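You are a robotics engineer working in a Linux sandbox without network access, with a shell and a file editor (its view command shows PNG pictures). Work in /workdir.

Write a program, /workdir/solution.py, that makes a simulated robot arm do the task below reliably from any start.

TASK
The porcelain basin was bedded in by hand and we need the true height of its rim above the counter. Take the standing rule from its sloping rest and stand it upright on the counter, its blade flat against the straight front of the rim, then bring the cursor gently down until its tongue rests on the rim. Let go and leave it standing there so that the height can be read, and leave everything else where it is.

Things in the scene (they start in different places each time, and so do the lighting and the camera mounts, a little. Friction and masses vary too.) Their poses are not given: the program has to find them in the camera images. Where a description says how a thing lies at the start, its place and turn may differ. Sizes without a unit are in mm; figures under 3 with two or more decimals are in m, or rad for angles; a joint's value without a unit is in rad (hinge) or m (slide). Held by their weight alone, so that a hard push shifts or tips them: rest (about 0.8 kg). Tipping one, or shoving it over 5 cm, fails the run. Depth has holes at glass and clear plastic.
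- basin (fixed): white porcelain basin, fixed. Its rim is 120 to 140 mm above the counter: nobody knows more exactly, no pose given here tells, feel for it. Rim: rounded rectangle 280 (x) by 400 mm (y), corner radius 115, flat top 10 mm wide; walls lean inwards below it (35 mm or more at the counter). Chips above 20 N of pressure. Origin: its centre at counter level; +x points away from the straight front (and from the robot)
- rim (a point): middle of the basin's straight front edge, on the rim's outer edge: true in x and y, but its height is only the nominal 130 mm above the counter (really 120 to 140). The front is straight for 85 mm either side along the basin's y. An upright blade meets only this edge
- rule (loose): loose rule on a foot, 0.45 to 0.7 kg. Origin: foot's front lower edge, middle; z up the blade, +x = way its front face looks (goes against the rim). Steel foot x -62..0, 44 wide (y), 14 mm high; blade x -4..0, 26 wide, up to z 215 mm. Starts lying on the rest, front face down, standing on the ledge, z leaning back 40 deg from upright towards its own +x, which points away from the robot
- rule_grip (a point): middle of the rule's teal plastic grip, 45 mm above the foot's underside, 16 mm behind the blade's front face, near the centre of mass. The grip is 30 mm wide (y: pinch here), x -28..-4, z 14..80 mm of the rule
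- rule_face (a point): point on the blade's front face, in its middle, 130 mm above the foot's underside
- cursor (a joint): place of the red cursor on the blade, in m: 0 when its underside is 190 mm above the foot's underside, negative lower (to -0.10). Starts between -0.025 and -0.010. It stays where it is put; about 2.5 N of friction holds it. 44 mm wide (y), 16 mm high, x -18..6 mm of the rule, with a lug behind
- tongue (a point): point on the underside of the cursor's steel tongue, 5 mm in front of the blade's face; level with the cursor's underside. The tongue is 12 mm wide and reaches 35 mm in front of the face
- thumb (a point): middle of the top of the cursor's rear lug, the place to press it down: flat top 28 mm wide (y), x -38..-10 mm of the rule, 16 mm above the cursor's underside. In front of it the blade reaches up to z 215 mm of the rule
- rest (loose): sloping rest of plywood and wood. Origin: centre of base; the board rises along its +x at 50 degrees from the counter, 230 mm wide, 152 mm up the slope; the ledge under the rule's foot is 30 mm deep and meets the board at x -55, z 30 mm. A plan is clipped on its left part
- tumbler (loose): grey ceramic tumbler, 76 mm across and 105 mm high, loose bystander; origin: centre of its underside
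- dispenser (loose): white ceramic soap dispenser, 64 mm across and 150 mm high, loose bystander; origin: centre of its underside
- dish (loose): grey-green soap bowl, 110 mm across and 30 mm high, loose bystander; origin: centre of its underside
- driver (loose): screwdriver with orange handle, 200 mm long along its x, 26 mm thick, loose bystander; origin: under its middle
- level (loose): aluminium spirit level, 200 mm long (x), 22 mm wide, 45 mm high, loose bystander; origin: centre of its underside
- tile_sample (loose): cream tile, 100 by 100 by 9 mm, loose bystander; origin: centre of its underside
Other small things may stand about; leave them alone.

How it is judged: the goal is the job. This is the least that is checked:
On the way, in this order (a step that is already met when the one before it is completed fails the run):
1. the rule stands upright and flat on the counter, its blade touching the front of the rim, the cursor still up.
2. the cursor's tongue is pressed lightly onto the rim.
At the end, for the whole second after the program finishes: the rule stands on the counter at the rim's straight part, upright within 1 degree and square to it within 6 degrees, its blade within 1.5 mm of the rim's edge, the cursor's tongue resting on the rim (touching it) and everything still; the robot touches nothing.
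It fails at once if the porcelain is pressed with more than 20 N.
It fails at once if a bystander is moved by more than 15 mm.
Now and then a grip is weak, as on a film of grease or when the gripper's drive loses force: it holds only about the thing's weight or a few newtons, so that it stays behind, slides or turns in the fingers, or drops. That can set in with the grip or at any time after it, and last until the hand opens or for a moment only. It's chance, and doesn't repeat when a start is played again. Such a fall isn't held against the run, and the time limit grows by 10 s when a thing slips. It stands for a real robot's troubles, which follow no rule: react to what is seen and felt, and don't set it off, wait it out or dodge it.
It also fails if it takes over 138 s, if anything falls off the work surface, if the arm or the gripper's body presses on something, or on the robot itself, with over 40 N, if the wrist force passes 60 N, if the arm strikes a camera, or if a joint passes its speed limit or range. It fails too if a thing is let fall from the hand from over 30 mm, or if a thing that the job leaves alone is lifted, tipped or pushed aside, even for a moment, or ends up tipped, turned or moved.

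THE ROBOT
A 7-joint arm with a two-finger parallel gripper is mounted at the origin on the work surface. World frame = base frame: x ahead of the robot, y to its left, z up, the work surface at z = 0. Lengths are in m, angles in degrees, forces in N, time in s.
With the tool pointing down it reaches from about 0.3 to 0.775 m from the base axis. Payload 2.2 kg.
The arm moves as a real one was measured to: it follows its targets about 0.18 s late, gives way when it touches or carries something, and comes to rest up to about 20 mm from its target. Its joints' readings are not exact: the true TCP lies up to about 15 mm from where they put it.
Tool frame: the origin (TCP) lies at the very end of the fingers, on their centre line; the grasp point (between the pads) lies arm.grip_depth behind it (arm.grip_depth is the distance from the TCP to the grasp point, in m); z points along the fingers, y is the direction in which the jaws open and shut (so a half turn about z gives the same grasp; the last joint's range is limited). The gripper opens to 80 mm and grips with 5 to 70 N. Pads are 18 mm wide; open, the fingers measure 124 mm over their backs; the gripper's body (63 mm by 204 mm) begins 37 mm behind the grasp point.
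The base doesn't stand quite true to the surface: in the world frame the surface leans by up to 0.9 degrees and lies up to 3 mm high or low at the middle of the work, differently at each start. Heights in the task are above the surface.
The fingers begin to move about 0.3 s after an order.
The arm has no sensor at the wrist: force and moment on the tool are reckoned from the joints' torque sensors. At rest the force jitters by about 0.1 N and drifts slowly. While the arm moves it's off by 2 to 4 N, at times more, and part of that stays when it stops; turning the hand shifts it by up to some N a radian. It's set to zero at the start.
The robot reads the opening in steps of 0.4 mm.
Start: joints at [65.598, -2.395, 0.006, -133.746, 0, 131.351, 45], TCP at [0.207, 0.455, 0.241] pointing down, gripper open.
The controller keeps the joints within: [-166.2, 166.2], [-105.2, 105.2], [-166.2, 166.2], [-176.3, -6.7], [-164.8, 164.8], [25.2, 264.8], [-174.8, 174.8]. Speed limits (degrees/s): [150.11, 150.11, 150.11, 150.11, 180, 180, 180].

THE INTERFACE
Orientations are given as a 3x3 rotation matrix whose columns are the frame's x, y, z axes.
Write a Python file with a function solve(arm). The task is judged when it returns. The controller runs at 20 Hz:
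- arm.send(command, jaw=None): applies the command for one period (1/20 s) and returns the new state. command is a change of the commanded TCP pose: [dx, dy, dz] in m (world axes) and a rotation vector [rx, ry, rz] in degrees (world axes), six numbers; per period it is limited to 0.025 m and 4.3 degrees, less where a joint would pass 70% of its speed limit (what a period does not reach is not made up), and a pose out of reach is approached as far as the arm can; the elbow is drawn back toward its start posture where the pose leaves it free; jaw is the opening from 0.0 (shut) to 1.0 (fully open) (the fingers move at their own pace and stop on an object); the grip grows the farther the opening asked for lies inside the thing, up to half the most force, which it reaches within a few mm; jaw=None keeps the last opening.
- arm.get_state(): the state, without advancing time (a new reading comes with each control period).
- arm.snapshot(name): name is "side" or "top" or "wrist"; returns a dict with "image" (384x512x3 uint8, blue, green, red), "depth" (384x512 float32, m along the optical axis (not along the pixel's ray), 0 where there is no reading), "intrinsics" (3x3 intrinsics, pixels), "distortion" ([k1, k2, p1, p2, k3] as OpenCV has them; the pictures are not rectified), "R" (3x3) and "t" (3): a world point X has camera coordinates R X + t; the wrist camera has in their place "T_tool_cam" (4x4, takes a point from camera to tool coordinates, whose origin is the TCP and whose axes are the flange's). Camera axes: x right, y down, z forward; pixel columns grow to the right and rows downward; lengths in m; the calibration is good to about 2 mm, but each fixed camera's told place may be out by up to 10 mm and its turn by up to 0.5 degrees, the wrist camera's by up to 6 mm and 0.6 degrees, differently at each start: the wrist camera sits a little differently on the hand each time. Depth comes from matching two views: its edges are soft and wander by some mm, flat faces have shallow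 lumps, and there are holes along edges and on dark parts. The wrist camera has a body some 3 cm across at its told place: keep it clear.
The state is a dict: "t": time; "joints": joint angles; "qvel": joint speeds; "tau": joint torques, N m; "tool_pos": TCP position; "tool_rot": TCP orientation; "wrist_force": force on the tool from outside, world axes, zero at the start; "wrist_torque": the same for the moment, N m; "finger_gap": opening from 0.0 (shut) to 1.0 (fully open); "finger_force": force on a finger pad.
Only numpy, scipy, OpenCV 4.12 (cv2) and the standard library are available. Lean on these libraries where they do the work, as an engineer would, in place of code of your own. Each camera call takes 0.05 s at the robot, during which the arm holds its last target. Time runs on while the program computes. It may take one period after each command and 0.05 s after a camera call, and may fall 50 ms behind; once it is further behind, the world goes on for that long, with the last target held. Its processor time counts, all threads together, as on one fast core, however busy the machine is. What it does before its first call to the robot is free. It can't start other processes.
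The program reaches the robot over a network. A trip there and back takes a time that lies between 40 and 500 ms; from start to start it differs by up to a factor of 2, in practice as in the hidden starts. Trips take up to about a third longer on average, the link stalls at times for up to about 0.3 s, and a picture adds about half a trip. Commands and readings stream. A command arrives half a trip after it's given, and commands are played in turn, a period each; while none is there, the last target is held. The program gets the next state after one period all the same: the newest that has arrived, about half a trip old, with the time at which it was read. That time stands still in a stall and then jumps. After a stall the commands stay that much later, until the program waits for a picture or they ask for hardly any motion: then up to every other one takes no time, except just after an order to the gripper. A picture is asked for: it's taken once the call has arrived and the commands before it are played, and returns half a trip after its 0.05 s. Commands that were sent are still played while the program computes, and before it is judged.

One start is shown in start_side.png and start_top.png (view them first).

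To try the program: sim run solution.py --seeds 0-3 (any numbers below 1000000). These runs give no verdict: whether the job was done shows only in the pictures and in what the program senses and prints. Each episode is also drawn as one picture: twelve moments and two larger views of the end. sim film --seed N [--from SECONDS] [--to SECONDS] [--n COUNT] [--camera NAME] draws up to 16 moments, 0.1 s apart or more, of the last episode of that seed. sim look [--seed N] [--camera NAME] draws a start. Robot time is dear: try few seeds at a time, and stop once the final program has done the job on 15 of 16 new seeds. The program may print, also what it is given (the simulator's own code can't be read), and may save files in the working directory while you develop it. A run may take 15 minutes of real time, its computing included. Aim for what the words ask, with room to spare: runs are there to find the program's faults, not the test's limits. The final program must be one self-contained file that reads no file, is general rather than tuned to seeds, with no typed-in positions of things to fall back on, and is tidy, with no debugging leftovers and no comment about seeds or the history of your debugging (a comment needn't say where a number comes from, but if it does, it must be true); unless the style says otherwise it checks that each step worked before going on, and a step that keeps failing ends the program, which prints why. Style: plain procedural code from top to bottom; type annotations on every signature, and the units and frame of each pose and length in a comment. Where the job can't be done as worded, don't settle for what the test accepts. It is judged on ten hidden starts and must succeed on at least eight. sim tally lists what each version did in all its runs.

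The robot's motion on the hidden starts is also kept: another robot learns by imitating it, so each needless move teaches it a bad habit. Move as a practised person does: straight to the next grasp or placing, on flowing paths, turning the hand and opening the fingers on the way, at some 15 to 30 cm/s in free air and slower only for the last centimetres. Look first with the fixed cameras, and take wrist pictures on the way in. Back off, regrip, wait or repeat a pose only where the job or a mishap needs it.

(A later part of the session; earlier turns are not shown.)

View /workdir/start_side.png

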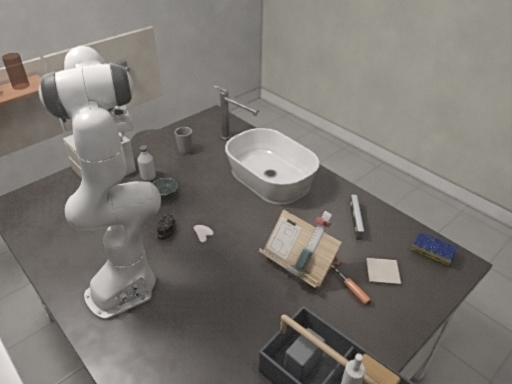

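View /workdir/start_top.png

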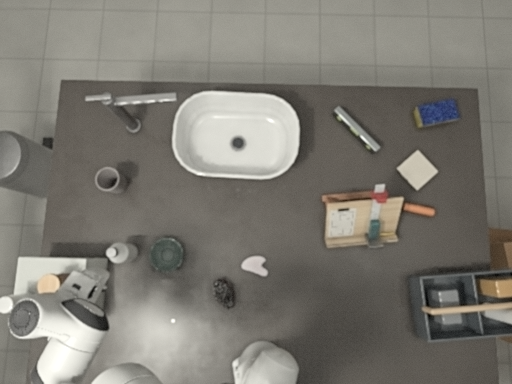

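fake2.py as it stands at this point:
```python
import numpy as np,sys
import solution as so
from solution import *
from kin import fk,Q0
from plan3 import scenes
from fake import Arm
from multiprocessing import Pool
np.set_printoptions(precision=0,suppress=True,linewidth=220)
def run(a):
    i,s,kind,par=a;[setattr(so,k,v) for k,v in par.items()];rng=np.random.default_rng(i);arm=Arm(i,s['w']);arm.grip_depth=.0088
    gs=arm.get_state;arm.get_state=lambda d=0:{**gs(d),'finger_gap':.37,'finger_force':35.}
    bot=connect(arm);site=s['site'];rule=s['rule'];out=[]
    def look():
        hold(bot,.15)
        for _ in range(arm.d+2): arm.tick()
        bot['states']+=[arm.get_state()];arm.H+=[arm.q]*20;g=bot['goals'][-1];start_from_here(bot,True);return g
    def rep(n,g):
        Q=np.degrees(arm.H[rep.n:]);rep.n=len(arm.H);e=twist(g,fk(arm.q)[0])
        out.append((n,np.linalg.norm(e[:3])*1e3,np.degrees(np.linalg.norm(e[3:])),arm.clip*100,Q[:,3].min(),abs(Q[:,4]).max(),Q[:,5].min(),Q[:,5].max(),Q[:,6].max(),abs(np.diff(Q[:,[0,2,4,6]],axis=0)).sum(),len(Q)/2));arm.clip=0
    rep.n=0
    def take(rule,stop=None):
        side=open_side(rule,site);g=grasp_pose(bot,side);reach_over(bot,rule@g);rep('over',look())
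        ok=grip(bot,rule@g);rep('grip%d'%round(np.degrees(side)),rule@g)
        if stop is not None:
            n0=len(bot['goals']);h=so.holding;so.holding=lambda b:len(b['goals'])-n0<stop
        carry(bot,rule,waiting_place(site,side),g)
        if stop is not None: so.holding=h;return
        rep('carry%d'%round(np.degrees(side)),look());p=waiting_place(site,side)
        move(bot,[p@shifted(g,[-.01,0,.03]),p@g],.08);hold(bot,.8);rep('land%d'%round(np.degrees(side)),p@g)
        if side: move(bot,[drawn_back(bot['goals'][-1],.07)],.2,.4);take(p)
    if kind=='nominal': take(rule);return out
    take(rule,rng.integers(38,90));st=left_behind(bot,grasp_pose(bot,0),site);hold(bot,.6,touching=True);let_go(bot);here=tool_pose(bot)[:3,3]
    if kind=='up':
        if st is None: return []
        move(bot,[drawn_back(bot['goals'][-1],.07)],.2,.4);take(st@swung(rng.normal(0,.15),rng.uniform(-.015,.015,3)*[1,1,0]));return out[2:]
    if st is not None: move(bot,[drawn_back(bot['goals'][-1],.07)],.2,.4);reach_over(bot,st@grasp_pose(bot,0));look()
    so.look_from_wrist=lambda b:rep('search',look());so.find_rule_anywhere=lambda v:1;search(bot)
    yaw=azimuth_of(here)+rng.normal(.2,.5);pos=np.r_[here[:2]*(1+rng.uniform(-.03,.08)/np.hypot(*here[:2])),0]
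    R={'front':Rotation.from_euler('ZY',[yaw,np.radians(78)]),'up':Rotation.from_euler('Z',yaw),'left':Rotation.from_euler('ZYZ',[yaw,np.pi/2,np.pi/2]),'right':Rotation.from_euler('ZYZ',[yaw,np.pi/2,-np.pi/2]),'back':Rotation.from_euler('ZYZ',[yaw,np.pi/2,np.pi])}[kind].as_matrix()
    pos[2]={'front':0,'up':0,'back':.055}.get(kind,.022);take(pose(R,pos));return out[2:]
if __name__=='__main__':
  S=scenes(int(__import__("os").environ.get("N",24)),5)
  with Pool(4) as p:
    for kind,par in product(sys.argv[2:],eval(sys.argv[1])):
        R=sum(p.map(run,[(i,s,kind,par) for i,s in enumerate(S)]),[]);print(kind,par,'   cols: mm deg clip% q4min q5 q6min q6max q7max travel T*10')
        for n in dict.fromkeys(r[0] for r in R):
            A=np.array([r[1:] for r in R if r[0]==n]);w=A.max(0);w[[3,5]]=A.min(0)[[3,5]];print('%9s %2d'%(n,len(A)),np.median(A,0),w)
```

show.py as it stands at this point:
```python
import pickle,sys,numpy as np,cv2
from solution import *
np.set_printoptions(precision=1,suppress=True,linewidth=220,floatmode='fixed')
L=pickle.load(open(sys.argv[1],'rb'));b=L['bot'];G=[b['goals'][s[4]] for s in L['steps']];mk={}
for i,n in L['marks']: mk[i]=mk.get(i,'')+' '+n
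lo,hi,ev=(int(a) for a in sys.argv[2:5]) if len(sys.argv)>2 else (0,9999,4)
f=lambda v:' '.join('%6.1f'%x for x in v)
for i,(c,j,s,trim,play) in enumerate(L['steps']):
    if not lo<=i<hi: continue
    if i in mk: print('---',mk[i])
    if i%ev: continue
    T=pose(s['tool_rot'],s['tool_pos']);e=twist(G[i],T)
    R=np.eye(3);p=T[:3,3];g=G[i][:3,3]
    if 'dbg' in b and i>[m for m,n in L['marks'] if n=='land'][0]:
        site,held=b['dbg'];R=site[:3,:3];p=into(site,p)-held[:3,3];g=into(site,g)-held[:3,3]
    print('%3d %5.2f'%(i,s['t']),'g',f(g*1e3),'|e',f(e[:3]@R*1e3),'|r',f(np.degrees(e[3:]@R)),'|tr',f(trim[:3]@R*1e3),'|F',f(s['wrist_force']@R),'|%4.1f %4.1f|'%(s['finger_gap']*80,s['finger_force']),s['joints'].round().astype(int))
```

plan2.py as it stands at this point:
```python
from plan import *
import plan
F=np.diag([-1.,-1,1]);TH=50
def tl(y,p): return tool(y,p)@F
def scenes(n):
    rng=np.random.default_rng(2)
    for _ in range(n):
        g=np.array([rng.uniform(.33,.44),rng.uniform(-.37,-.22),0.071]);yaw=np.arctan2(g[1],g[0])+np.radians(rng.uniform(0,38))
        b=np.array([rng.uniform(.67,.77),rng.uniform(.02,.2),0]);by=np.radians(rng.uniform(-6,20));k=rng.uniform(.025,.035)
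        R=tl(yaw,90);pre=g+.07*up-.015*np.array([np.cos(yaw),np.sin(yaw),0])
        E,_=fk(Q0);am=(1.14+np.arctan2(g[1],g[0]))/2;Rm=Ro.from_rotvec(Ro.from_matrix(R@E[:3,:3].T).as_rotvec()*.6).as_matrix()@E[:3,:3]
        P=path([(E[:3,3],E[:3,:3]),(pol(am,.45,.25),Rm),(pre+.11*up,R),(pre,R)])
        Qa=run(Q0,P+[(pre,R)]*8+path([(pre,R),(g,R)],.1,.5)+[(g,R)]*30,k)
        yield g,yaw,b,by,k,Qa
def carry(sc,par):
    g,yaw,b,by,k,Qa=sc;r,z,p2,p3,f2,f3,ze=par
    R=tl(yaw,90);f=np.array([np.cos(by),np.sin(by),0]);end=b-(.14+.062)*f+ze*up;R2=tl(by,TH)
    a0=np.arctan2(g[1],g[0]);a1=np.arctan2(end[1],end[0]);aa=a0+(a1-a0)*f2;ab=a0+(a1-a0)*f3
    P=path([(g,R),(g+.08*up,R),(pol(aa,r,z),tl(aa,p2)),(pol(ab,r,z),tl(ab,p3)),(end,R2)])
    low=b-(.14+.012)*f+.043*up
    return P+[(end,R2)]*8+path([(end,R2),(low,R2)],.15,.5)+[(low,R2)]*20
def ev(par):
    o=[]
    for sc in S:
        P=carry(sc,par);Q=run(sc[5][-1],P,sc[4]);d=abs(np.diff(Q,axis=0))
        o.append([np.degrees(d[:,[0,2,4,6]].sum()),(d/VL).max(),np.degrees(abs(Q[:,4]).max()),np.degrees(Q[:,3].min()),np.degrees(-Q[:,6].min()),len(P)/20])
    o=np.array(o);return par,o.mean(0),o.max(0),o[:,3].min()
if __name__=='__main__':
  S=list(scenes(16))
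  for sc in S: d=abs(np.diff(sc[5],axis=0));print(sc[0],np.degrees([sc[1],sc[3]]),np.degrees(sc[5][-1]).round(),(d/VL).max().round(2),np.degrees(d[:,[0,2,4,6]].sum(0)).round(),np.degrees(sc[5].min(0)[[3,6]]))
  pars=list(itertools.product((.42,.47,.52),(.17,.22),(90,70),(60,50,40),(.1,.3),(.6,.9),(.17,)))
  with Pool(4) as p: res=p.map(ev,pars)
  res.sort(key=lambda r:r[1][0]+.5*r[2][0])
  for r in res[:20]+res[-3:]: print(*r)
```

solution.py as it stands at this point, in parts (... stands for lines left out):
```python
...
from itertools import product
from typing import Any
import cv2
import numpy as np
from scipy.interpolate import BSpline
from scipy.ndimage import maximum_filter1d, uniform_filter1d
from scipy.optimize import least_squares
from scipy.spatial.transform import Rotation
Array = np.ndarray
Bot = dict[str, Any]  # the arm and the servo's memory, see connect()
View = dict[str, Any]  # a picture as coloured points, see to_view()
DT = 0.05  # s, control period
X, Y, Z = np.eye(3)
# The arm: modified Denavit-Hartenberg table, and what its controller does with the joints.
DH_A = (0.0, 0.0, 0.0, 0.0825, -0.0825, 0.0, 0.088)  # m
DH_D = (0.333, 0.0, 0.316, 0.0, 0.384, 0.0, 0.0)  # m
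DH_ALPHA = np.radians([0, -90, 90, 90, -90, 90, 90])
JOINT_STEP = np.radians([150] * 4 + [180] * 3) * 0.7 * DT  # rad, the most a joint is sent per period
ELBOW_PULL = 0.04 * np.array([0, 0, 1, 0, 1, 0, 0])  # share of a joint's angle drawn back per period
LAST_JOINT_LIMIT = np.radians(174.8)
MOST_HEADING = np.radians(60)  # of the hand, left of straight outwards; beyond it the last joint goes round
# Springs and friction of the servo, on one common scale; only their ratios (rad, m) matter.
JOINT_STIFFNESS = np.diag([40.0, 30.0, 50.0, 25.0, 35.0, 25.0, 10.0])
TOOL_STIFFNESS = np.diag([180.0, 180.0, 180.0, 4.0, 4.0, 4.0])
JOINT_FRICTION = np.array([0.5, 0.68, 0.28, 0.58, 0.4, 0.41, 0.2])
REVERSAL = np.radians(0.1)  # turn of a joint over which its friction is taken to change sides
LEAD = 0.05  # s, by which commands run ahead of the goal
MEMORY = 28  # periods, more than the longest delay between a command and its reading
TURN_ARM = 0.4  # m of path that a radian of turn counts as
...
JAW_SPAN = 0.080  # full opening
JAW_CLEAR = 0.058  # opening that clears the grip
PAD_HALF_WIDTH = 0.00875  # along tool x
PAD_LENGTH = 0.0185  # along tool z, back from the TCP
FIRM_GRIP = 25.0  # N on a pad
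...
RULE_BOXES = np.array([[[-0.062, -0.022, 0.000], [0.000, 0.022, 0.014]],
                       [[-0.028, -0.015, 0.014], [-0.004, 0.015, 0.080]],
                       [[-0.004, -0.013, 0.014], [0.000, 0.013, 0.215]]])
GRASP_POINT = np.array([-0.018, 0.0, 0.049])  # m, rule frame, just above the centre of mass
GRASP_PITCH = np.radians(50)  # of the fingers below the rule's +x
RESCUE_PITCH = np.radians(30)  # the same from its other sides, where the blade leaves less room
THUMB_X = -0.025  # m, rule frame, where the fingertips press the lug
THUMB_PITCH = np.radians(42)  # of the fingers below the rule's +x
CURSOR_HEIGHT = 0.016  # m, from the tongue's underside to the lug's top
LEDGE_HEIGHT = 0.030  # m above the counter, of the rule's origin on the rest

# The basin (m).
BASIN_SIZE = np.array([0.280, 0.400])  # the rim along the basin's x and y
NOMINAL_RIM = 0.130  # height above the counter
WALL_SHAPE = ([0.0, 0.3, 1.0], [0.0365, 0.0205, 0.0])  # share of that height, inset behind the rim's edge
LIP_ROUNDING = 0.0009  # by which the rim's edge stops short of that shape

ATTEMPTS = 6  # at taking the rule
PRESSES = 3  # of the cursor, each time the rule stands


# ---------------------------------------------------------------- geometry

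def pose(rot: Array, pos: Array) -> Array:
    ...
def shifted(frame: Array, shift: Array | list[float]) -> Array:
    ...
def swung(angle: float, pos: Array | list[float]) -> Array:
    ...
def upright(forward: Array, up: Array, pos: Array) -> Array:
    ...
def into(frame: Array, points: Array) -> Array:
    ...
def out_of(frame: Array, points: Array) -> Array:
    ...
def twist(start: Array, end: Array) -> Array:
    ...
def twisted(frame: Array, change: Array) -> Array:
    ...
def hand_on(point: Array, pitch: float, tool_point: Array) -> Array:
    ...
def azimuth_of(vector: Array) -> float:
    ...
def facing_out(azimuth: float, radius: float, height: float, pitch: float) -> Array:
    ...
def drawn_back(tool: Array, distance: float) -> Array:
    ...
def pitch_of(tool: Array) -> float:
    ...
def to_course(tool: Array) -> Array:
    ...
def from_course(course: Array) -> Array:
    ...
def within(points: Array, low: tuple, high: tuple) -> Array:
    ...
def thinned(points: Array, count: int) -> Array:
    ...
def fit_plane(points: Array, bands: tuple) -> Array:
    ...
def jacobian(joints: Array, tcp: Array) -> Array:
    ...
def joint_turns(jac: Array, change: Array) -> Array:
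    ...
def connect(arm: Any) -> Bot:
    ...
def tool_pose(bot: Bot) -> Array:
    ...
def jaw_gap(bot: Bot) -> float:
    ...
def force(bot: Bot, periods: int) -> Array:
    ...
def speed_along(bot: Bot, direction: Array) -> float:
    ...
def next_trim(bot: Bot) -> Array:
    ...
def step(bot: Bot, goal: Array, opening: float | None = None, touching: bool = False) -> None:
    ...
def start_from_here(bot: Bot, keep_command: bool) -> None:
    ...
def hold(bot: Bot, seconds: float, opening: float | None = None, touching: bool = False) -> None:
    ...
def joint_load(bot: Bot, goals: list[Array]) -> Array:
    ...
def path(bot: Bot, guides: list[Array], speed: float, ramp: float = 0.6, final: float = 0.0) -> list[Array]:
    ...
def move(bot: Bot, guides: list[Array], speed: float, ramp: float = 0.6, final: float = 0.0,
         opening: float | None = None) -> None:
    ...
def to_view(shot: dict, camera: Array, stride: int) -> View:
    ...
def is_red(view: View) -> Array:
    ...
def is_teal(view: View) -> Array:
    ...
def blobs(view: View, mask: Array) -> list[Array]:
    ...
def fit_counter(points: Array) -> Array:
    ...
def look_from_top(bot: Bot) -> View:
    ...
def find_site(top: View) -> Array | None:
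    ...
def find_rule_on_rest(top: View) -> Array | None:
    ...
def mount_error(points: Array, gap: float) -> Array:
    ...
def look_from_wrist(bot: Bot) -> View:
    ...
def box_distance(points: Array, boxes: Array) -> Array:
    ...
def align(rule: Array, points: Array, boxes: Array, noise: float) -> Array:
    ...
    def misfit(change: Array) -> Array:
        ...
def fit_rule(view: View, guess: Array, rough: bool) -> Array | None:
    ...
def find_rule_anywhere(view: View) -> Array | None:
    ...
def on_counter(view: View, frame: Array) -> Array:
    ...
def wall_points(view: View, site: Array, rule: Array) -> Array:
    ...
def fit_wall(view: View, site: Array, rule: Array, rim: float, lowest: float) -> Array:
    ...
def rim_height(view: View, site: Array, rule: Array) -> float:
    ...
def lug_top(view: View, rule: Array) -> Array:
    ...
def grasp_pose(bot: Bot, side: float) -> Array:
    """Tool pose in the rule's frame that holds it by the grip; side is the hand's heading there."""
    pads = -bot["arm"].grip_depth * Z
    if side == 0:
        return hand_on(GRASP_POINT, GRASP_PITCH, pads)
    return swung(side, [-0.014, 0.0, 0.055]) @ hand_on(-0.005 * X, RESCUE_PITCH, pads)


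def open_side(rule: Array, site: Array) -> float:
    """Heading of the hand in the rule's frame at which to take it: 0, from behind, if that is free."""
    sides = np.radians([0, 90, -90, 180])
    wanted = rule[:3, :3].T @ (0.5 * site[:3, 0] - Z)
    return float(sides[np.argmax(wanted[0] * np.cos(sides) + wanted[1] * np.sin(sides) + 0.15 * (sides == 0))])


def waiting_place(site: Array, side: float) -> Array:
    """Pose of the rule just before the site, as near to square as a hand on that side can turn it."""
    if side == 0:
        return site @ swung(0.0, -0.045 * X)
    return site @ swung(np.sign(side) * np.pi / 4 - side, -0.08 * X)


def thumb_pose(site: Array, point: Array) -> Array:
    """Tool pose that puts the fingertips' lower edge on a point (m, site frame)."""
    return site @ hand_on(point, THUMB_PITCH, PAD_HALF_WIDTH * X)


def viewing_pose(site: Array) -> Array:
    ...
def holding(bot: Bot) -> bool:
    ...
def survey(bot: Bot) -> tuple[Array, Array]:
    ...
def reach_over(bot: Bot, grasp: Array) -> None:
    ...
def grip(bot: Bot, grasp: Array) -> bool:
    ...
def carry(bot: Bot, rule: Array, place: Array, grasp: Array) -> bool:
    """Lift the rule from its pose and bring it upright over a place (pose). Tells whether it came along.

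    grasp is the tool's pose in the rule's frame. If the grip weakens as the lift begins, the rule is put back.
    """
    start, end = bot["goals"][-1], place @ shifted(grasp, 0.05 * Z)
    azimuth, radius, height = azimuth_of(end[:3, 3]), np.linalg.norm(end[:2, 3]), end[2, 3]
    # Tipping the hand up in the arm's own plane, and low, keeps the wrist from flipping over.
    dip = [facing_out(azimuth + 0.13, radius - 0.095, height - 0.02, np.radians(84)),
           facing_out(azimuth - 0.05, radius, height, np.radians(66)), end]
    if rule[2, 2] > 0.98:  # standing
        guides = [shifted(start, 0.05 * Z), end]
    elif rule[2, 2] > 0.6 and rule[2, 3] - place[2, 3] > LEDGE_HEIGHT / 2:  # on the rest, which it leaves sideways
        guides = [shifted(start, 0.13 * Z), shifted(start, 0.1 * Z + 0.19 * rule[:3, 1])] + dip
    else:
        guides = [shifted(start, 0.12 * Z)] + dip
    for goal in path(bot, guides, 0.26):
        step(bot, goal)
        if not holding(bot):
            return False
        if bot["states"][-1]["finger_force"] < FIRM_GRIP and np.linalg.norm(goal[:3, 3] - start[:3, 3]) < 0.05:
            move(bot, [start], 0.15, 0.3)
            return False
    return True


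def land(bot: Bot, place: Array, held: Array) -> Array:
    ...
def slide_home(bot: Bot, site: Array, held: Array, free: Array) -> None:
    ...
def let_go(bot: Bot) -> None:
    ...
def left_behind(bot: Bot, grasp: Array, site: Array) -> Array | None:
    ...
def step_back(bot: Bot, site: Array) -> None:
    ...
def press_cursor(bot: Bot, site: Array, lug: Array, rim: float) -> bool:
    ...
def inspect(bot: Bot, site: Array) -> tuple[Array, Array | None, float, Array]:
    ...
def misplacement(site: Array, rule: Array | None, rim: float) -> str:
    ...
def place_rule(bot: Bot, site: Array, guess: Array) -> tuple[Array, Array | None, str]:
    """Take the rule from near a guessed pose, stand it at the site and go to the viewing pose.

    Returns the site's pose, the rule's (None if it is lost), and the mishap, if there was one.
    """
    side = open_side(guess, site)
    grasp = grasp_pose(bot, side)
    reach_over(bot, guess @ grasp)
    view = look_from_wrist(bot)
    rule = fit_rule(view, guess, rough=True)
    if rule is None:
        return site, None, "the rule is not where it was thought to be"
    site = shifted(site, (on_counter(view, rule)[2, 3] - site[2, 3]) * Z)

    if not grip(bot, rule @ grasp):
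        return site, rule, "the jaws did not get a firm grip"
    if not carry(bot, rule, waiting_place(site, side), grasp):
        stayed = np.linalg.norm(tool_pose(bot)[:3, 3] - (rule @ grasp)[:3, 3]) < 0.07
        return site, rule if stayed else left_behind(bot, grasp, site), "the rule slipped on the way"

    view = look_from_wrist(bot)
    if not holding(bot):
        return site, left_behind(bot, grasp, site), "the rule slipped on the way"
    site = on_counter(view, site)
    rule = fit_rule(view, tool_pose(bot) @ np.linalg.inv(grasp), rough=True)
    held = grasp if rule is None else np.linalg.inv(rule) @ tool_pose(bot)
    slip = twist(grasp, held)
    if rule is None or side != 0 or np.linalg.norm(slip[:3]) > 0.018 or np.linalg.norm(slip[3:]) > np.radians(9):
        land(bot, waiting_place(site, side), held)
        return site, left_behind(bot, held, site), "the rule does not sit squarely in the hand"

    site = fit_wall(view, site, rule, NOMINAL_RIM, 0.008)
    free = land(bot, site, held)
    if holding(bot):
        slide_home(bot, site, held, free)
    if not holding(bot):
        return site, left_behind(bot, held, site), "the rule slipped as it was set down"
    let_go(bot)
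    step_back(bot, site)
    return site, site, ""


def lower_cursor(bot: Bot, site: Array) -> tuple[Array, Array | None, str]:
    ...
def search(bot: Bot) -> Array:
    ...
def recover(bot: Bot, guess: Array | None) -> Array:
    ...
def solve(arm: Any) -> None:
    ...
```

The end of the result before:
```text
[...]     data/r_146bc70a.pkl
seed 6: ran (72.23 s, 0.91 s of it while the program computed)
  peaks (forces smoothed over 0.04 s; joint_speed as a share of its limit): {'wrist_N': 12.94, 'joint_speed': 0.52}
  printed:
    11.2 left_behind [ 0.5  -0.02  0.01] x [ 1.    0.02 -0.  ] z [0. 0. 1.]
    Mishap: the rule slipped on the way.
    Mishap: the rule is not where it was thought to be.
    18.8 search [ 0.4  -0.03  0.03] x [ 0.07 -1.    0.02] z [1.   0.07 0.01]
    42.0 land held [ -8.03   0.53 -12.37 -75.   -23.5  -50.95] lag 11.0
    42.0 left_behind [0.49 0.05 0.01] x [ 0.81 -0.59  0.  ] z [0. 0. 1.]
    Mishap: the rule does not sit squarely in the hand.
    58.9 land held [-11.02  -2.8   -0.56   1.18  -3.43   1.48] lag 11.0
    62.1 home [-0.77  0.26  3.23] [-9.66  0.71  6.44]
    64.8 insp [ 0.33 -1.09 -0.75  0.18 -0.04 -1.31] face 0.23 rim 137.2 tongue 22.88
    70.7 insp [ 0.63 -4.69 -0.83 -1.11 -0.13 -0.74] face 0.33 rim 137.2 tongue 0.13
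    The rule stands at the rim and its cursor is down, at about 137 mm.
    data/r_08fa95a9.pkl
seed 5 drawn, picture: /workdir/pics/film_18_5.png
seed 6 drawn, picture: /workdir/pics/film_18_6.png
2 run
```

```bash
cd /workdir && sim film --seed 6 --from 9 --to 16.5 --n 16; sim tally | tail -3; python3 show.py data/r_146bc70a.pkl 630 740 4 | cut -c1-150
```

View /workdir/pics/film_18_6.png

```text
picture: /workdir/pics/part_0_6.png
version 5, dev.py: 3 runs, on seeds 2-4; peak wrist force 12 N, highest fall 0 mm, largest shift of a thing to be left alone 1 mm
version 6, dev.py: 2 runs, on seeds 5-6; peak wrist force 13 N, highest fall 88 mm, largest shift of a thing to be left alone 0 mm
The program as it stands hasn't run.
632 36.63 g   -2.4    1.5  142.1 |e   -5.8   -1.7   25.0 |r   -0.1    0.0    0.0 |tr    3.8   -2.4    1.4 |F   -2.0   -3.0   -2.4 | 0.4  0.0| [  37   
636 36.88 g   -2.3    1.5  135.1 |e   -0.6   -3.5   18.8 |r   -0.6    0.6    0.0 |tr    3.9   -2.0    1.4 |F   -3.4   -3.7   -1.7 | 0.4  0.0| [  36   
640 37.08 g   -2.2    1.4  128.1 |e   -0.7   -2.9   19.0 |r   -0.8    0.3   -0.0 |tr    3.9   -1.3    1.3 |F   -1.9   -2.9   -1.1 | 0.4  0.0| [  36   
644 37.19 g   -2.1    1.4  121.1 |e   -0.8   -2.6   23.1 |r   -0.8    0.1    0.0 |tr    4.0   -0.8    1.3 |F   -3.1   -4.5    0.6 | 0.4  1.0| [  35   
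648 37.47 g   -2.0    1.3  114.1 |e   -0.9   -2.4   24.5 |r   -0.7   -0.2    0.1 |tr    4.0   -0.6    1.2 |F   -2.9   -5.3    0.1 | 0.4  1.1| [  35   
652 37.65 g   -1.9    1.3  107.2 |e   -0.6   -2.3   25.5 |r   -0.6   -0.3    0.0 |tr    4.1   -0.4    1.2 |F   -3.9   -3.7   -0.1 | 0.4  1.1| [  34   
656 37.88 g   -1.9    1.3  102.1 |e   -0.9   -2.0   25.1 |r   -0.5   -0.2   -0.0 |tr    4.1   -0.1    1.4 |F   -3.7   -4.9    1.6 | 0.4  1.1| [  34   
660 38.03 g   -1.8    1.3   98.7 |e   -1.1   -2.1   23.9 |r   -0.4   -0.2   -0.0 |tr    4.2    0.2    1.0 |F   -3.5   -3.0    0.2 | 0.4  1.1| [  33   
664 38.25 g   -1.8    1.3   96.5 |e   -1.3   -2.0   18.4 |r   -0.3   -0.2   -0.1 |tr    4.2    0.2    1.0 |F   -5.2   -4.3    1.1 | 0.4  1.1| [  33   
668 38.44 g   -1.8    1.2   95.0 |e   -1.5   -2.0   13.0 |r   -0.3   -0.1   -0.1 |tr    4.2    0.2    1.0 |F   -3.9   -4.9    0.3 | 0.4  1.1| [  32   
672 38.66 g   -1.8    1.2   93.6 |e   -1.5   -1.9    8.7 |r   -0.3    0.0   -0.1 |tr    4.2    0.2    1.0 |F   -5.5   -4.6    0.6 | 0.4  1.0| [  32   
676 38.87 g   -1.7    1.2   92.2 |e   -1.2   -1.7    6.6 |r   -0.2    0.0   -0.1 |tr    4.2    0.2    1.0 |F   -4.1   -5.0    0.2 | 0.4  1.0| [  32   
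680 39.08 g   -1.9    1.2   90.8 |e   -0.8   -1.6    5.9 |r   -0.2    0.0   -0.1 |tr    4.2    0.2    1.0 |F   -4.0   -4.2    0.8 | 0.4  1.0| [  32   
684 39.27 g   -2.6    1.2   89.4 |e   -0.2   -1.5    5.9 |r   -0.2    0.0   -0.1 |tr    4.2    0.2    1.0 |F   -3.9   -5.0    0.7 | 0.4  1.0| [  32   
688 39.43 g   -3.2    1.2   88.0 |e    0.4   -1.5    6.2 |r   -0.1    0.0   -0.1 |tr    4.2    0.2    1.0 |F   -4.4   -4.2    0.7 | 0.4  1.0| [  32   
692 39.64 g   -3.8    1.2   86.6 |e    1.1   -1.5    7.0 |r   -0.1   -0.1   -0.1 |tr    4.2    0.2    1.0 |F   -5.5   -4.9    1.6 | 0.4  1.5| [  32   
696 39.88 g   -4.4    1.2   85.2 |e    1.7   -1.5    8.3 |r   -0.1   -0.2   -0.1 |tr    4.2    0.2    1.0 |F   -6.1   -4.4    2.8 | 0.4  2.0| [  32   
700 40.05 g   -2.6   -0.3   93.9 |e    0.0   -0.0   -0.5 |r    0.0   -0.1   -0.0 |tr    4.2    0.2    1.0 |F   -7.0   -4.8    3.9 | 0.4  2.3| [  32   
704 40.28 g   -2.9    0.2  104.2 |e    0.3   -0.4  -11.0 |r    0.0   -0.4   -0.0 |tr    4.2    0.2    1.0 |F   -7.7   -5.2    5.2 | 0.4  2.8| [  32   
708 40.47 g   -7.7    1.3  129.4 |e    5.0   -1.6  -36.2 |r   -0.0   -0.6   -0.1 |tr    4.2    0.2    1.1 |F   -7.3   -5.7    5.5 | 0.4  3.0| [  32   
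712 40.67 g  -19.9    2.6  154.2 |e   17.0   -2.9  -61.0 |r   -0.0   -0.9   -0.1 |tr    4.3    0.2    1.1 |F   -6.0   -5.0    4.8 | 0.4  2.9| [  32   
716 40.81 g  -28.8    3.2  165.8 |e   26.0   -3.5  -72.3 |r    0.0   -1.0   -0.1 |tr    4.3    0.2    1.2 |F   -6.0   -5.0    3.2 | 0.4  1.9| [  32   
---  inspect
720 41.08 g  -29.8    3.3  166.9 |e   29.7   -2.0  -63.4 |r    0.3   -0.6   -0.2 |tr    4.3    0.2    1.3 |F   -2.0   -3.3   -2.1 | 0.4  0.0| [  33
```

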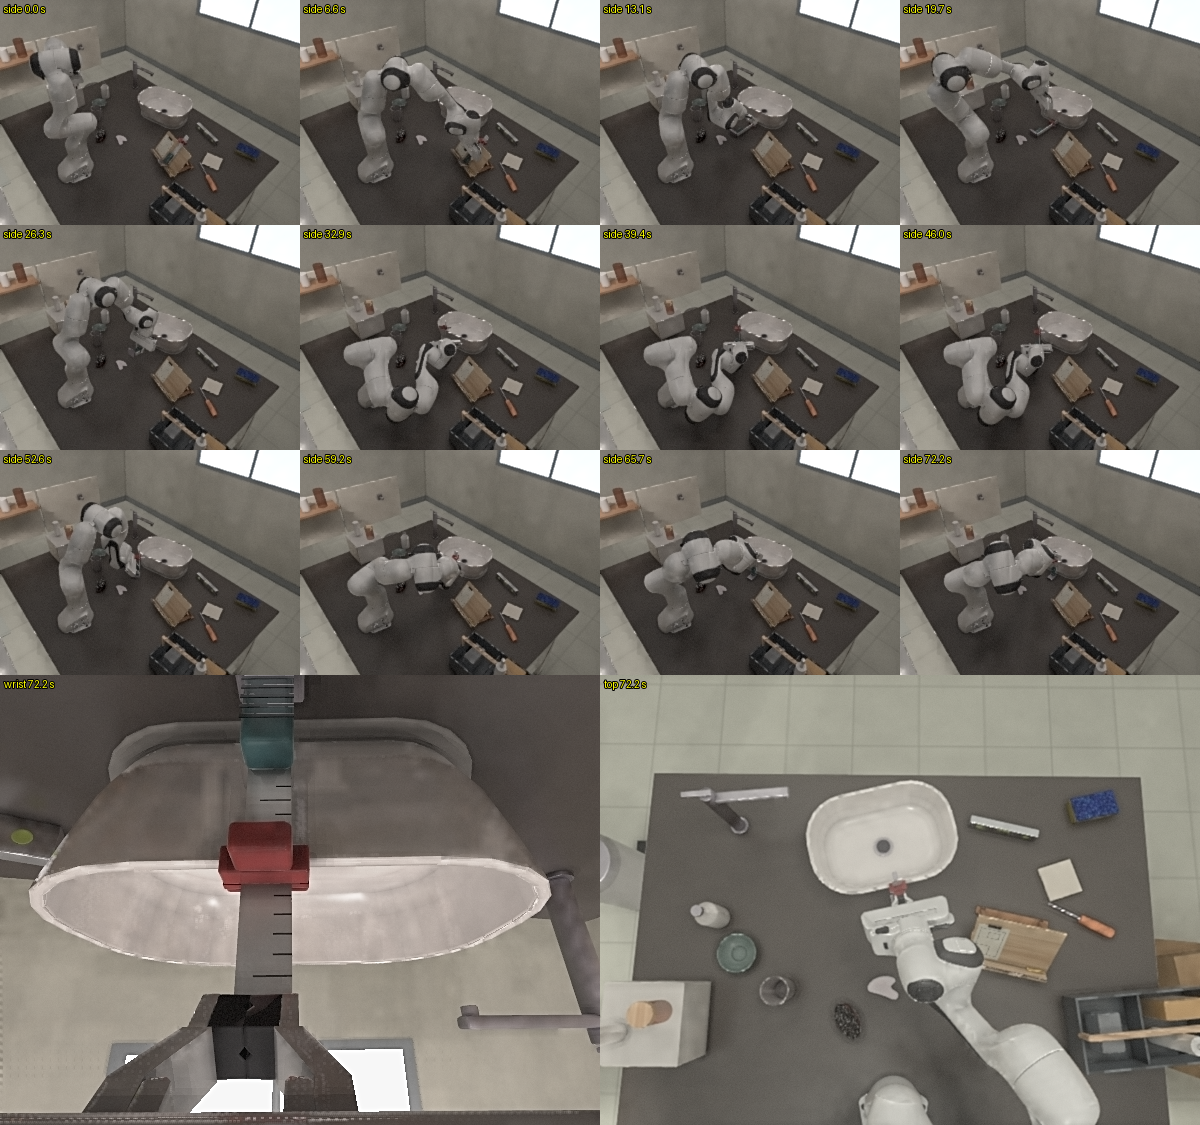

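```bash
cd /workdir && python3 show.py data/r_08fa95a9.pkl 400 1200 16 | awk -F'|' '{print substr($1,1,10), $NF}' | cut -c1-60 | paste - - ; python3 - <<'E'
s=open('solution.py').read()
s=s.replace('''    return site @ swung(np.sign(side) * np.pi / 4 - side, -0.08 * X)''','''    return site @ swung(azimuth_of(site[:3,3])-azimuth_of(site[:3,0])+np.radians(HP if side>0 else HM) - side, [-BK,YP if side>0 else YM,0])''').replace("ATTEMPTS = 6","HP,HM,BK,YP,YM=45,-45,.08,0,0\nATTEMPTS = 6")
s=s.replace("+ 0.15 * (sides == 0)","+ 0.5 * (sides == 0)")
open('sol_x.py','w').write(s)
s=open('fake2.py').read()
s=s.replace('import solution as so','import sol_x as so').replace('from solution import','from sol_x import')
s=s.replace("arm.clip*100,","arm.clip*100,min(fk(q,True)[2][3][2,3] for q in np.radians(Q[::4]))*1e3,").replace("w[[3,5]]=A.min(0)[[3,5]]","w[[3,4,6]]=A.min(0)[[3,4,6]]").replace("clip% ","clip% elbowz ")
s=s.replace("if side: move","if side: so.hold(bot,.1);move").replace("rng.integers(38,90)","rng.integers(38,55)")
s=s.replace("for n in dict.fromkeys(r[0] for r in R):","for n in [n for n in dict.fromkeys(r[0] for r in R) if n[:4] in('over','carr') or n=='grip0']:")
open('fake3.py','w').write(s)
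E
OMP_NUM_THREADS=1 python3 fake3.py "[dict(HP=h,BK=b) for h,b in ((45,.08),(30,.08),(20,.09),(10,.1),(0,.11))]" right; OMP_NUM_THREADS=1 python3 fake3.py "[dict(HM=h,BK=b) for h,b in ((-45,.08),(-60,.08),(-75,.09),(-90,.1))]" left
```

```text
400 23.17   [   1   30   -1 -123   -3  124 -137]	416 24.00   [   1   30   -1 -123   -3  124 -137]
432 24.77   [   1   30   -1 -123   -3  124 -137]	---  carry ---  carry
448 25.60   [   1   30   -1 -123   -3  124 -137]	464 26.39   [   2   18   -1 -130   -3  123 -137]
480 27.20   [   2    6   -1 -154    0  166 -137]	496 27.97   [ -29   10   31 -157   23  187 -163]
512 28.80   [ -56   22   45 -158  -11  202 -163]	528 29.58   [ -76   41   50 -153  -42  201 -167]
544 30.37   [ -91   60   57 -147  -62  183 -170]	560 31.18   [-110   98   65 -142  -83  151 -173]
576 31.97   [-110  103   66 -141  -84  148 -174]	---  land ---  land
592 33.33   [-109  103   66 -141  -84  147 -174]	608 34.14   [-109  104   66 -142  -84  148 -174]
624 34.94   [-109  104   65 -142  -84  150 -174]	640 35.75   [-109  104   63 -143  -84  151 -174]
656 36.40   [-109  104   62 -143  -85  154 -174]	672 37.30   [-108  104   60 -143  -86  157 -174]
688 38.15   [-107  104   58 -143  -87  161 -174]	704 38.93   [-107  104   56 -143  -88  162 -174]
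720 39.74   [-106  104   55 -142  -89  163 -174]	736 40.52   [-105  104   55 -142  -90  164 -174]
752 41.35   [-105  104   54 -141  -90  165 -174]	---  left_ ---  left_behind recover
768 42.15   [-104  104   53 -140  -91  166 -174]	---  let_g ---  let_go
784 42.95   [-101  103   52 -139  -91  171 -174]	800 43.59   [ -99  101   52 -139  -94  175 -170]
816 44.56   [-100   93   52 -142  -89  174 -172]	832 45.33   [-109   99   53 -146  -89  168 -174]
---  reach ---  reach_over	848 46.14   [-112   99   53 -148  -89  167 -174]
864 46.94   [-114   99   53 -147 -123  164 -138]	880 47.73   [-113  103   64 -159 -149  127  -82]
896 48.55   [ -90   89   83 -160 -130   99  -36]	---  grip ---  grip
912 50.02   [ -74   60   82 -152 -113  108   -8]	928 50.81   [ -56   42   68 -146 -114  117    5]
944 51.62   [ -37   33   48 -140 -115  128   10]	960 52.42   [ -23   25   35 -140 -110  135   12]
---  carry ---  carry	976 53.23   [ -13   23   26 -140 -109  139   13]
992 54.01   [  -8   18   17 -141 -116  147    8]	1008 54.80  [ -11   16   12 -141 -149  152    6]
---  land ---  land	1024 56.32  [ -37   19   32 -137 -163  159    4]
1040 57.11  [ -50   29   42 -131 -159  166  -11]	1056 57.92  [ -59   45   47 -123 -140  171  -44]
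1072 58.73  [ -69   56   55 -124 -139  165  -53]	---  slide ---  slide_home
1088 59.52  [ -72   59   57 -125 -139  162  -54]	1104 60.29  [ -72   60   57 -125 -138  162  -56]
1120 61.11  [ -72   60   57 -125 -137  162  -57]	1136 61.92  [ -72   61   57 -125 -137  162  -58]
---  let_g ---  let_go	---  step_ ---  step_back
1152 62.70  [ -72   61   57 -125 -136  162  -58]	1168 63.51  [ -76   59   61 -128 -135  162  -60]
---  inspe ---  inspect	1184 64.28  [ -96   44   78 -139 -116  172  -68]
---  press ---  press_cursor	
right {'HP': 45, 'BK': 0.08}    cols: mm deg clip% elbowz q4min q5 q6min q6max q7max travel T*10
     over 48 [   4.    1.   68.  467. -149.   55.  145.  182. -135.  190.   48.] [   7.    3.  120.  344. -169.   99.   86.  253.  -88.  417.   55.]
  carry90 24 [   4.    2.   69.  481. -152.   77.  116.  221. -136.  233.   58.] [   7.    3.  176.  389. -165.   89.   97.  240.  -85.  313.   66.]
    grip0 24 [   4.    1.   16.  513. -133.   89.  218.  227. -156.   27.   15.] [   6.    2.   24.  478. -146.   99.  209.  243. -131.   90.   30.]
   carry0 24 [   4.    1.   61.  512. -145.   81.  213.  221. -140.  116.   36.] [   9.    2.   74.  478. -159.   92.  207.  240. -124.  183.   40.]
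right {'HP': 30, 'BK': 0.08}    cols: mm deg clip% elbowz q4min q5 q6min q6max q7max travel T*10
     over 48 [   4.    1.   64.  474. -149.   64.  168.  184. -137.  178.   48.] [   8.    3.   82.  417. -168.  108.   86.  260.  -88.  331.   55.]
  carry90 24 [   3.    1.   67.  510. -152.   44.  116.  235. -140.  154.   54.] [   5.    2.  147.  417. -165.   52.   97.  246.  -85.  216.   64.]
    grip0 24 [   4.    1.   14.  475. -115.  103.  235.  238. -165.   25.   14.] [   7.    2.   20.  444. -132.  109.  224.  250. -151.   42.   25.]
   carry0 24 [   4.    1.   56.  475. -145.   95.  215.  238. -149.  134.   40.] [   8.    3.  107.  443. -159.  105.  207.  250. -131.  206.   44.]
right {'HP': 20, 'BK': 0.09}    cols: mm deg clip% elbowz q4min q5 q6min q6max q7max travel T*10
     over 48 [   4.    1.   62.  475. -149.   68.  170.  187. -137.  175.   48.] [   7.    2.   82.  417. -168.  117.   86.  264.  -88.  292.   55.]
  carry90 24 [   3.    1.   61.  513. -154.   29.  116.  245. -140.  115.   53.] [   6.    3.  143.  417. -166.   34.   97.  255.  -85.  189.   62.]
    grip0 24 [   4.    1.   14.  456. -106.  110.  242.  245. -164.   24.   15.] [   6.    1.   21.  416. -124.  117.  231.  255. -153.   44.   24.]
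   carry0 24 [   5.    2.   56.  455. -145.  101.  215.  245. -151.  142.   42.] [   8.    4.   68.  412. -159.  111.  207.  258. -132.  213.   46.]
left {'HM': -45, 'BK': 0.08}    cols: mm deg clip% elbowz q4min q5 q6min q6max q7max travel T*10
     over 48 [   4.    1.   59.  468. -150.   40.  148.  178. -132.  142.   44.] [   8.    3.   88.  365. -171.   91.   87.  250.  -55.  335.   50.]
 carry-90 24 [   4.    2.   56.  492. -153.   74.  117.  228. -128.  204.   58.] [   7.    2.  144.  415. -165.   87.   98.  234.  -87.  343.   65.]
    grip0 24 [   3.    1.   31.  514. -157.   86.  211.  226. -117.  131.   26.] [   7.    2.   66.  485. -166.   96.  204.  241. -103.  172.   38.]
   carry0 24 [   4.    2.   61.  514. -146.   84.  211.  216. -116.  148.   37.] [   8.    3.   74.  484. -160.   94.  204.  235.  -97.  221.   42.]
left {'HM': -60, 'BK': 0.08}    cols: mm deg clip% elbowz q4min q5 q6min q6max q7max travel T*10
     over 48 [   4.    1.   53.  461. -150.   38.  137.  180. -132.  141.   46.] [   8.    4.   80.  354. -171.  105.   87.  269.  -28.  300.   52.]
 carry-90 24 [   4.    2.   71.  419. -153.   86.  117.  222.  -94.  341.   65.] [   7.    3.  197.  336. -165.  106.   98.  244.  -58.  434.   80.]
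    grip0 24 [   3.    1.   21.  531. -157.   49.  215.  229. -126.   73.   22.] [   5.    2.   31.  491. -167.   61.  209.  244.  -97.  148.   34.]
   carry0 24 [   6.    1.   52.  531. -147.   42.  211.  216. -142.  101.   33.] [  10.    3.   60.  491. -161.   63.  207.  234. -101.  158.   38.]
left {'HM': -75, 'BK': 0.09}    cols: mm deg clip% elbowz q4min q5 q6min q6max q7max travel T*10
     over 48 [   4.    1.   52.  446. -149.   36.  126.  183. -122.  147.   47.] [   9.    4.  103.  367. -173.  115.   87.  287.    4.  381.   55.]
 carry-90 24 [   3.    3.   75.  376. -155.   62.  117.  202.  -50.  377.   66.] [   8.    4.  159.  329. -167.  120.   98.  256.  -36.  527.   80.]
    grip0 24 [   3.    1.   25.  533. -154.   45.  229.  240. -106.   61.   18.] [   5.    1.   34.  493. -171.   51.  220.  251.  -94.  114.   24.]
   carry0 24 [   4.    1.   47.  533. -149.   31.  214.  229. -128.   57.   29.] [  10.    2.   55.  495. -162.   48.  206.  240.  -99.  103.   34.]
left {'HM': -90, 'BK': 0.1}    cols: mm deg clip% elbowz q4min q5 q6min q6max q7max travel T*10
     over 48 [   4.    1.   50.  494. -146.   30.  112.  142. -123.  137.   47.] [   7.    4.  135.  305. -172.  191.   87.  299.   58.  366.   68.]
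 carry-90 24 [   5.    3.   80.  391. -156.   55.  117.  199.  -34.  404.   70.] [   7.    5.  181.  346. -167.  127.   98.  268.   23.  483.   87.]
    grip0 24 [   2.    1.   23.  509. -158.   35.  230.  236.  -79.   67.   16.] [   5.    2.   32.  470. -172.  191.  143.  247.   58.  103.   24.]
   carry0 24 [   3.    1.   46.  514. -150.   26.  212.  230.  -93.   47.   27.] [   6.    2.   62.  486. -160.  180.  143.  238.   47.  103.   30.]
multiprocessing.pool.RemoteTraceback: 
"""
Traceback (most recent call last):
  File "/workdir/fake3.py", line 40, in run
    pos[2]={'front':0,'up':0,'back':.055}.get(kind,.022);take(pose(R,pos));return out[2:]
                                                         ~~~~^^^^^^^^^^^^^
  File "/workdir/fake3.py", line 30, in take
    if side: so.hold(bot,.1);move(bot,[drawn_back(bot['goals'][-1],.07)],.2,.4);take(p)
                                                                                ~~~~^^^
  File "/workdir/fake3.py", line 30, in take
    if side: so.hold(bot,.1);move(bot,[drawn_back(bot['goals'][-1],.07)],.2,.4);take(p)
                                                                                ~~~~^^^
  File "/workdir/fake3.py", line 30, in take
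    if side: so.hold(bot,.1);move(bot,[drawn_back(bot['goals'][-1],.07)],.2,.4);take(p)
                                                                                ~~~~^^^
  File "/workdir/fake3.py", line 22, in take
    side=open_side(rule,site);g=grasp_pose(bot,side);reach_over(bot,rule@g);rep('over',look())
                                                     ~~~~~~~~~~^^^^^^^^^^^^
  File "/workdir/sol_x.py", line 629, in reach_over
    move(bot, guides, 0.3, opening=JAW_SPAN)
    ~~~~^^^^^^^^^^^^^^^^^^^^^^^^^^^^^^^^^^^^
  File "/workdir/sol_x.py", line 330, in move
    step(bot, goal, opening)
    ~~~~^^^^^^^^^^^^^^^^^^^^
  File "/workdir/sol_x.py", line 271, in step
    bot["states"].append(bot["arm"].send(np.r_[change[:3], np.degrees(change[3:])], jaw))
                         ~~~~~~~~~~~~~~~^^^^^^^^^^^^^^^^^^^^^^^^^^^^^^^^^^^^^^^^^^^^^^^^
  File "/workdir/fake.py", line 31, in send
    d=q1-q;m=np.max(abs(d)/VL);s.clip=max(s.clip,m);s.qt=q+d/max(1,m);s.tick();return s.get_state(s.d)
                                                                      ~~~~~~^^
  File "/workdir/fake.py", line 23, in tick
    def tick(s): s.q,s.dq=plant(s.q,s.qt,s.dq,s.f,s.b,s.ext);s.H.append(s.q);s.t+=.05
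                          ~~~~~^^^^^^^^^^^^^^^^^^^^^^^^^^^^^
  File "/workdir/fake.py", line 11, in plant
    E,J=fk(q);KX=np.array([182]*3+[4.]*3);Kc=J.T@(KX[:,None]*J);K=np.diag(KQ)+Kc
        ~~^^^
  File "/workdir/kin.py", line 11, in fk
    J=np.vstack([np.cross(Z,E[:3,3]-O).T,Z.T])
                 ~~~~~~~~^^^^^^^^^^^^^
RecursionError: maximum recursion depth exceeded
"""

The above exception was the direct cause of the following exception:

Traceback (most recent call last):
  File "/workdir/fake3.py", line 45, in <module>
    R=sum(p.map(run,[(i,s,kind,par) for i,s in enumerate(S)]),[]);print(kind,par,'   cols: mm deg clip% elbowz q4min q5 q6min q6max q7max travel T*10')
          ~~~~~^^^^^^^^^^^^^^^^^^^^^^^^^^^^^^^^^^^^^^^^^^^^^^
RecursionError: maximum recursion depth exceeded
```

```bash
cd /workdir && python3 - <<'E'
s=open('solution.py').read()
def rep(a,b):
    global s
    assert s.count(a)==1,(s.count(a),a)
    s=s.replace(a,b)
i=s.index('def open_side');j=s.index('def thumb_pose')
s=s[:i]+'''def open_side(rule: Array) -> float:
    """Heading of the hand in the rule's frame at which to take it: 0, from behind, if the arm can."""
    sides = np.radians([0, 90, -90, 180])
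    outwards = swung(azimuth_of(rule[:3, 3]) + np.mean(EASY_HEADINGS), np.zeros(3))[:3, 0]
    wanted = rule[:3, :3].T @ (0.3 * outwards - Z)
    return float(sides[np.argmax(wanted[0] * np.cos(sides) + wanted[1] * np.sin(sides) + 0.15 * (sides == 0))])


def waiting_place(site: Array, side: float) -> Array:
    """Pose of the rule before the site, as near to square as a hand on that side of it can turn it."""
    if side == 0:
        return site @ swung(0.0, -0.045 * X)
    heading = azimuth_of(site[:3, 3]) + EASY_HEADINGS[int(side > 0)]
    return site @ swung(heading - side - azimuth_of(site[:3, 0]), -0.11 * X)


'''+s[j:]
rep("open_side(guess, site)","open_side(guess)")
rep('''MOST_HEADING =''','''EASY_HEADINGS = np.radians([-45, 28])  # of a low hand, left of straight outwards, with no joint near its end
MOST_HEADING =''')
rep('''           facing_out(azimuth - 0.05, radius, height, np.radians(66)), end]
''','''           facing_out(azimuth - 0.05, radius, height, np.radians(66)), end]
    if pitch_of(end) < np.radians(40):  # a grip from the side is swung round only once it is upright
        dip = [facing_out(azimuth, radius + 0.02, height, pitch) for pitch in np.radians([90, 55, 30])] + [end]
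''')
open('solution.py','w').write(s)
s=open('fake3.py').read().replace('sol_x','solution').replace('open_side(rule,site)','open_side(rule)').replace("Q[:,6].max()","Q[:,6].min()").replace("[3,4,6]","[3,4,6,8]").replace('q7max','q7min')
s=s.replace("def take(rule,stop=None):","def take(rule,stop=None):\n        if len(out)>22: out.append(('over',)+(999,)*11);return")
open('fake3.py','w').write(s)
E
OMP_NUM_THREADS=1 python3 fake3.py "[{}]" right left back
```

```text
right {}    cols: mm deg clip% elbowz q4min q5 q6min q6max q7min travel T*10
     over 48 [   4.    1.   62.  476. -151.   66.  168.  187. -149.  184.   48.] [   8.    4.   82.  417. -171.  111.   86.  266. -173.  338.   55.]
  carry90 24 [   3.    2.   56.  518. -154.   45.  116.  248. -147.  133.   57.] [   5.    4.   69.  417. -166.   50.   97.  257. -162.  207.   66.]
    grip0 24 [   4.    1.   14.  489. -120.  104.  232.  238. -161.   28.   14.] [   6.    2.   21.  460. -134.  111.  224.  244. -169.   41.   22.]
   carry0 24 [   5.    1.   56.  489. -145.   97.  214.  234. -163.  136.   40.] [   8.    2.   66.  457. -159.  106.  208.  247. -174.  205.   44.]
left {}    cols: mm deg clip% elbowz q4min q5 q6min q6max q7min travel T*10
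     over 48 [   4.    1.   61.  470. -153.   50.  164.  180. -140.  135.   44.] [   7.    3.   93.  424. -175.   92.   87.  259. -146.  317.   49.]
 carry-90 24 [   4.    2.   57.  504. -154.   74.  116.  245. -146.  174.   61.] [   8.    5.  108.  422. -166.   86.   97.  252. -164.  266.   68.]
    grip0 24 [   3.    1.   28.  523. -162.   80.  211.  226. -142.  122.   27.] [   6.    2.   42.  511. -171.   92.  203.  243. -150.  163.   36.]
   carry0 24 [   3.    1.   59.  523. -148.   79.  211.  215. -139.  143.   37.] [  11.    2.   76.  511. -162.   90.  201.  224. -153.  216.   42.]
back {}    cols: mm deg clip% elbowz q4min q5 q6min q6max q7min travel T*10
     over 144 [   2.    1.   47.  476. -153.   46.  244.  254. -145.   42.   35.] [ 999.  999.  999.  430. -167.  999.   85.  999. -174.  999.  999.]
 carry180 120 [   2.    0.   37.  476. -147.   40.  233.  244. -147.   12.   26.] [   4.    4.   68.  431. -163.   53.   95.  255. -173.  202.   66.]
```

```bash
cd /workdir && python3 - <<'E'
s=open('solution.py').read()
def rep(a,b):
    global s
    assert s.count(a)==1,(s.count(a),a)
    s=s.replace(a,b)
rep('''    return float(sides[np.argmax(wanted[0] * np.cos(sides) + wanted[1] * np.sin(sides) + 0.15 * (sides == 0))])''',
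'''    return float(sides[np.argmax(wanted[0] * np.cos(sides) + wanted[1] * np.sin(sides) + [0.15, 0.0, 0.0, -0.1])])''')
rep('''    heading = azimuth_of(site[:3, 3]) + EASY_HEADINGS[int(side > 0)]
    return site @ swung(heading - side - azimuth_of(site[:3, 0]), -0.11 * X)''','''    heading, room = (EASY_HEADINGS[1], 0.11) if side > 0 else (EASY_HEADINGS[0], 0.085)  # room (m) for the next grasp
    return site @ swung(azimuth_of(site[:3, 3]) + heading - side - azimuth_of(site[:3, 0]), -room * X)''')
rep('''[facing_out(azimuth, radius + 0.02, height, pitch) for pitch in np.radians([90, 55, 30])] + [end]''','''[facing_out(azimuth, radius - back, height, np.radians(pitch))
               for back, pitch in ((0.06, 80), (0.0, 55), (0.0, 30))] + [end]''')
open('solution.py','w').write(s)
s=open('fake3.py').read()
rep("        rep('carry%d'","""        RP=np.array([[x,y,z] for x,z in((0,0),(-.062,0),(0,.05),(0,.1),(0,.13),(0,.16),(0,.19),(0,.215),(.035,.165),(.02,.165)) for y in(-.013,.013)]);hold(bot,.1)
        l=np.array([into(site,out_of(fk(q)[0]@np.linalg.inv(g),RP)) for q in arm.H[rep.n:]]);l=l[len(l)//5:].reshape(-1,3);out.append(('clear%d'%round(np.degrees(side)),0,0,0,np.max([-l[:,0],l[:,2]-.14,abs(l[:,1])-.2],0).min()*1e3,l[:,2].min()*1e3,0,0,0,0,0,0))
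        rep('carry%d'""")
rep("('over','carr')","('over','carr','clea')")
open('fake3.py','w').write(s)
E
OMP_NUM_THREADS=1 python3 fake3.py "[{}]" right left back front nominal
```

```text
right {}    cols: mm deg clip% elbowz q4min q5 q6min q6max q7min travel T*10
     over 48 [   4.    1.   63.  477. -151.   65.  119.  137. -145.  183.   48.] [   8.    3.   82.  417. -171.  226.   86.  264. -173.  337.   55.]
  clear90 24 [  0.   0.   0. -17.  47.   0.   0.   0.   0.   0.   0.] [  0.   0.   0. -33.  44.   0.   0.   0.   0.   0.   0.]
  carry90 24 [   3.    2.   68.  521. -158.   41.  116.  248. -146.  152.   59.] [   7.    2.  169.  417. -169.  222.   97.  259. -162.  604.   74.]
    grip0 24 [   4.    1.   14.  490. -120.  105.  232.  237. -161.   27.   14.] [   6.    1.   23.  460. -152.  112.  137.  244. -169.   41.   22.]
   clear0 24 [ 0.  0.  0. 46. 23.  0.  0.  0.  0.  0.  0.] [ 0.  0.  0. 42. 18.  0.  0.  0.  0.  0.  0.]
   carry0 24 [   5.    1.   52.  490. -145.   97.  214.  233. -163.  137.   41.] [   8.    2.   66.  457. -158.  156.  141.  247. -174.  206.   45.]
left {}    cols: mm deg clip% elbowz q4min q5 q6min q6max q7min travel T*10
     over 48 [   4.    1.   62.  467. -151.   49.  161.  178. -140.  132.   44.] [   8.    2.  101.  424. -172.   94.   87.  259. -146.  333.   49.]
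 clear-90 24 [  0.   0.   0. -14.  46.   0.   0.   0.   0.   0.   0.] [  0.   0.   0. -24.  46.   0.   0.   0.   0.   0.   0.]
 carry-90 24 [   4.    2.   63.  501. -155.   75.  117.  244. -146.  193.   62.] [   8.    4.  171.  422. -166.   82.   98.  255. -164.  451.   70.]
    grip0 24 [   3.    1.   38.  514. -158.   85.  207.  223. -141.  143.   26.] [   9.    2.   94.  478. -168.   96.  188.  240. -163.  185.   40.]
   clear0 24 [ 0.  0.  0. 46. 20.  0.  0.  0.  0.  0.  0.] [ 0.  0.  0. 42. 12.  0.  0.  0.  0.  0.  0.]
   carry0 24 [   3.    1.   65.  515. -146.   84.  210.  215. -137.  156.   38.] [  11.    3.   76.  479. -160.   94.  189.  224. -166.  224.   43.]
back {}    cols: mm deg clip% elbowz q4min q5 q6min q6max q7min travel T*10
     over 72 [   4.    1.   62.  475. -157.   92.  232.  251. -154.  246.   52.] [   7.    3.   81.  418. -171.  112.   85.  277. -173.  339.   55.]
 clear180 24 [ 0.  0.  0. 16. 37.  0.  0.  0.  0.  0.  0.] [ 0.  0.  0.  6. 34.  0.  0.  0.  0.  0.  0.]
 carry180 24 [   3.    1.   61.  519. -155.   42.  115.  246. -146.  146.   58.] [   7.    3.   98.  431. -166.   50.   96.  264. -164.  376.   72.]
  clear90 24 [ 0.  0.  0. 55. 27.  0.  0.  0.  0.  0.  0.] [ 0.  0.  0. 48. 25.  0.  0.  0.  0.  0.  0.]
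  carry90 24 [   4.    2.   51.  420. -153.   88.  237.  264. -153.  232.   49.] [   6.    4.   60.  388. -164.  101.  233.  270. -159.  308.   50.]
    grip0 24 [   4.    1.   14.  489. -120.  104.  234.  237. -161.   25.   14.] [   7.    2.   20.  452. -134.  112.  224.  247. -169.   38.   22.]
   clear0 24 [ 0.  0.  0. 45. 23.  0.  0.  0.  0.  0.  0.] [ 0.  0.  0. 42. 19.  0.  0.  0.  0.  0.  0.]
   carry0 24 [   4.    1.   56.  489. -145.   96.  214.  235. -163.  138.   41.] [   8.    2.   66.  451. -159.  107.  208.  249. -174.  206.   45.]
front {}    cols: mm deg clip% elbowz q4min q5 q6min q6max q7min travel T*10
     over 24 [   4.    1.   45.  518. -145.    9.   96.  126. -141.   33.   37.] [   7.    2.  158.  348. -147.   34.   68.  127. -146.  113.   44.]
    grip0 24 [   2.    1.   14.  509. -103.   10.   97.  109. -143.    7.   21.] [   5.    2.   40.  354. -125.   34.   71.  125. -161.   65.   39.]
   clear0 24 [  0.   0.   0. -39.  47.   0.   0.   0.   0.   0.   0.] [  0.   0.   0. -63.  45.   0.   0.   0.   0.   0.   0.]
   carry0 24 [   2.    1.   45.  511. -146.   15.  107.  215. -144.   80.   50.] [   5.    2.   71.  386. -159.   31.   85.  224. -162.  188.   58.]
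nominal {}    cols: mm deg clip% elbowz q4min q5 q6min q6max q7min travel T*10
     over 24 [   9.    1.   64.  639. -155.   19.  130.  148. -155.  366.   58.] [  14.    1.   81.  608. -159.   23.  128.  151. -164.  399.   62.]
    grip0 24 [   3.    1.   27.  607. -143.   14.  148.  156. -163.   67.   22.] [   3.    2.   68.  578. -155.   21.  141.  161. -174.  101.   30.]
   clear0 24 [ 0.  0.  0. 37. 48.  0.  0.  0.  0.  0.  0.] [ 0.  0.  0. 34. 48.  0.  0.  0.  0.  0.  0.]
   carry0 24 [   2.    1.   47.  575. -152.   14.  143.  212. -162.  160.   54.] [   5.    2.   75.  563. -162.   21.  139.  221. -174.  231.   63.]
```

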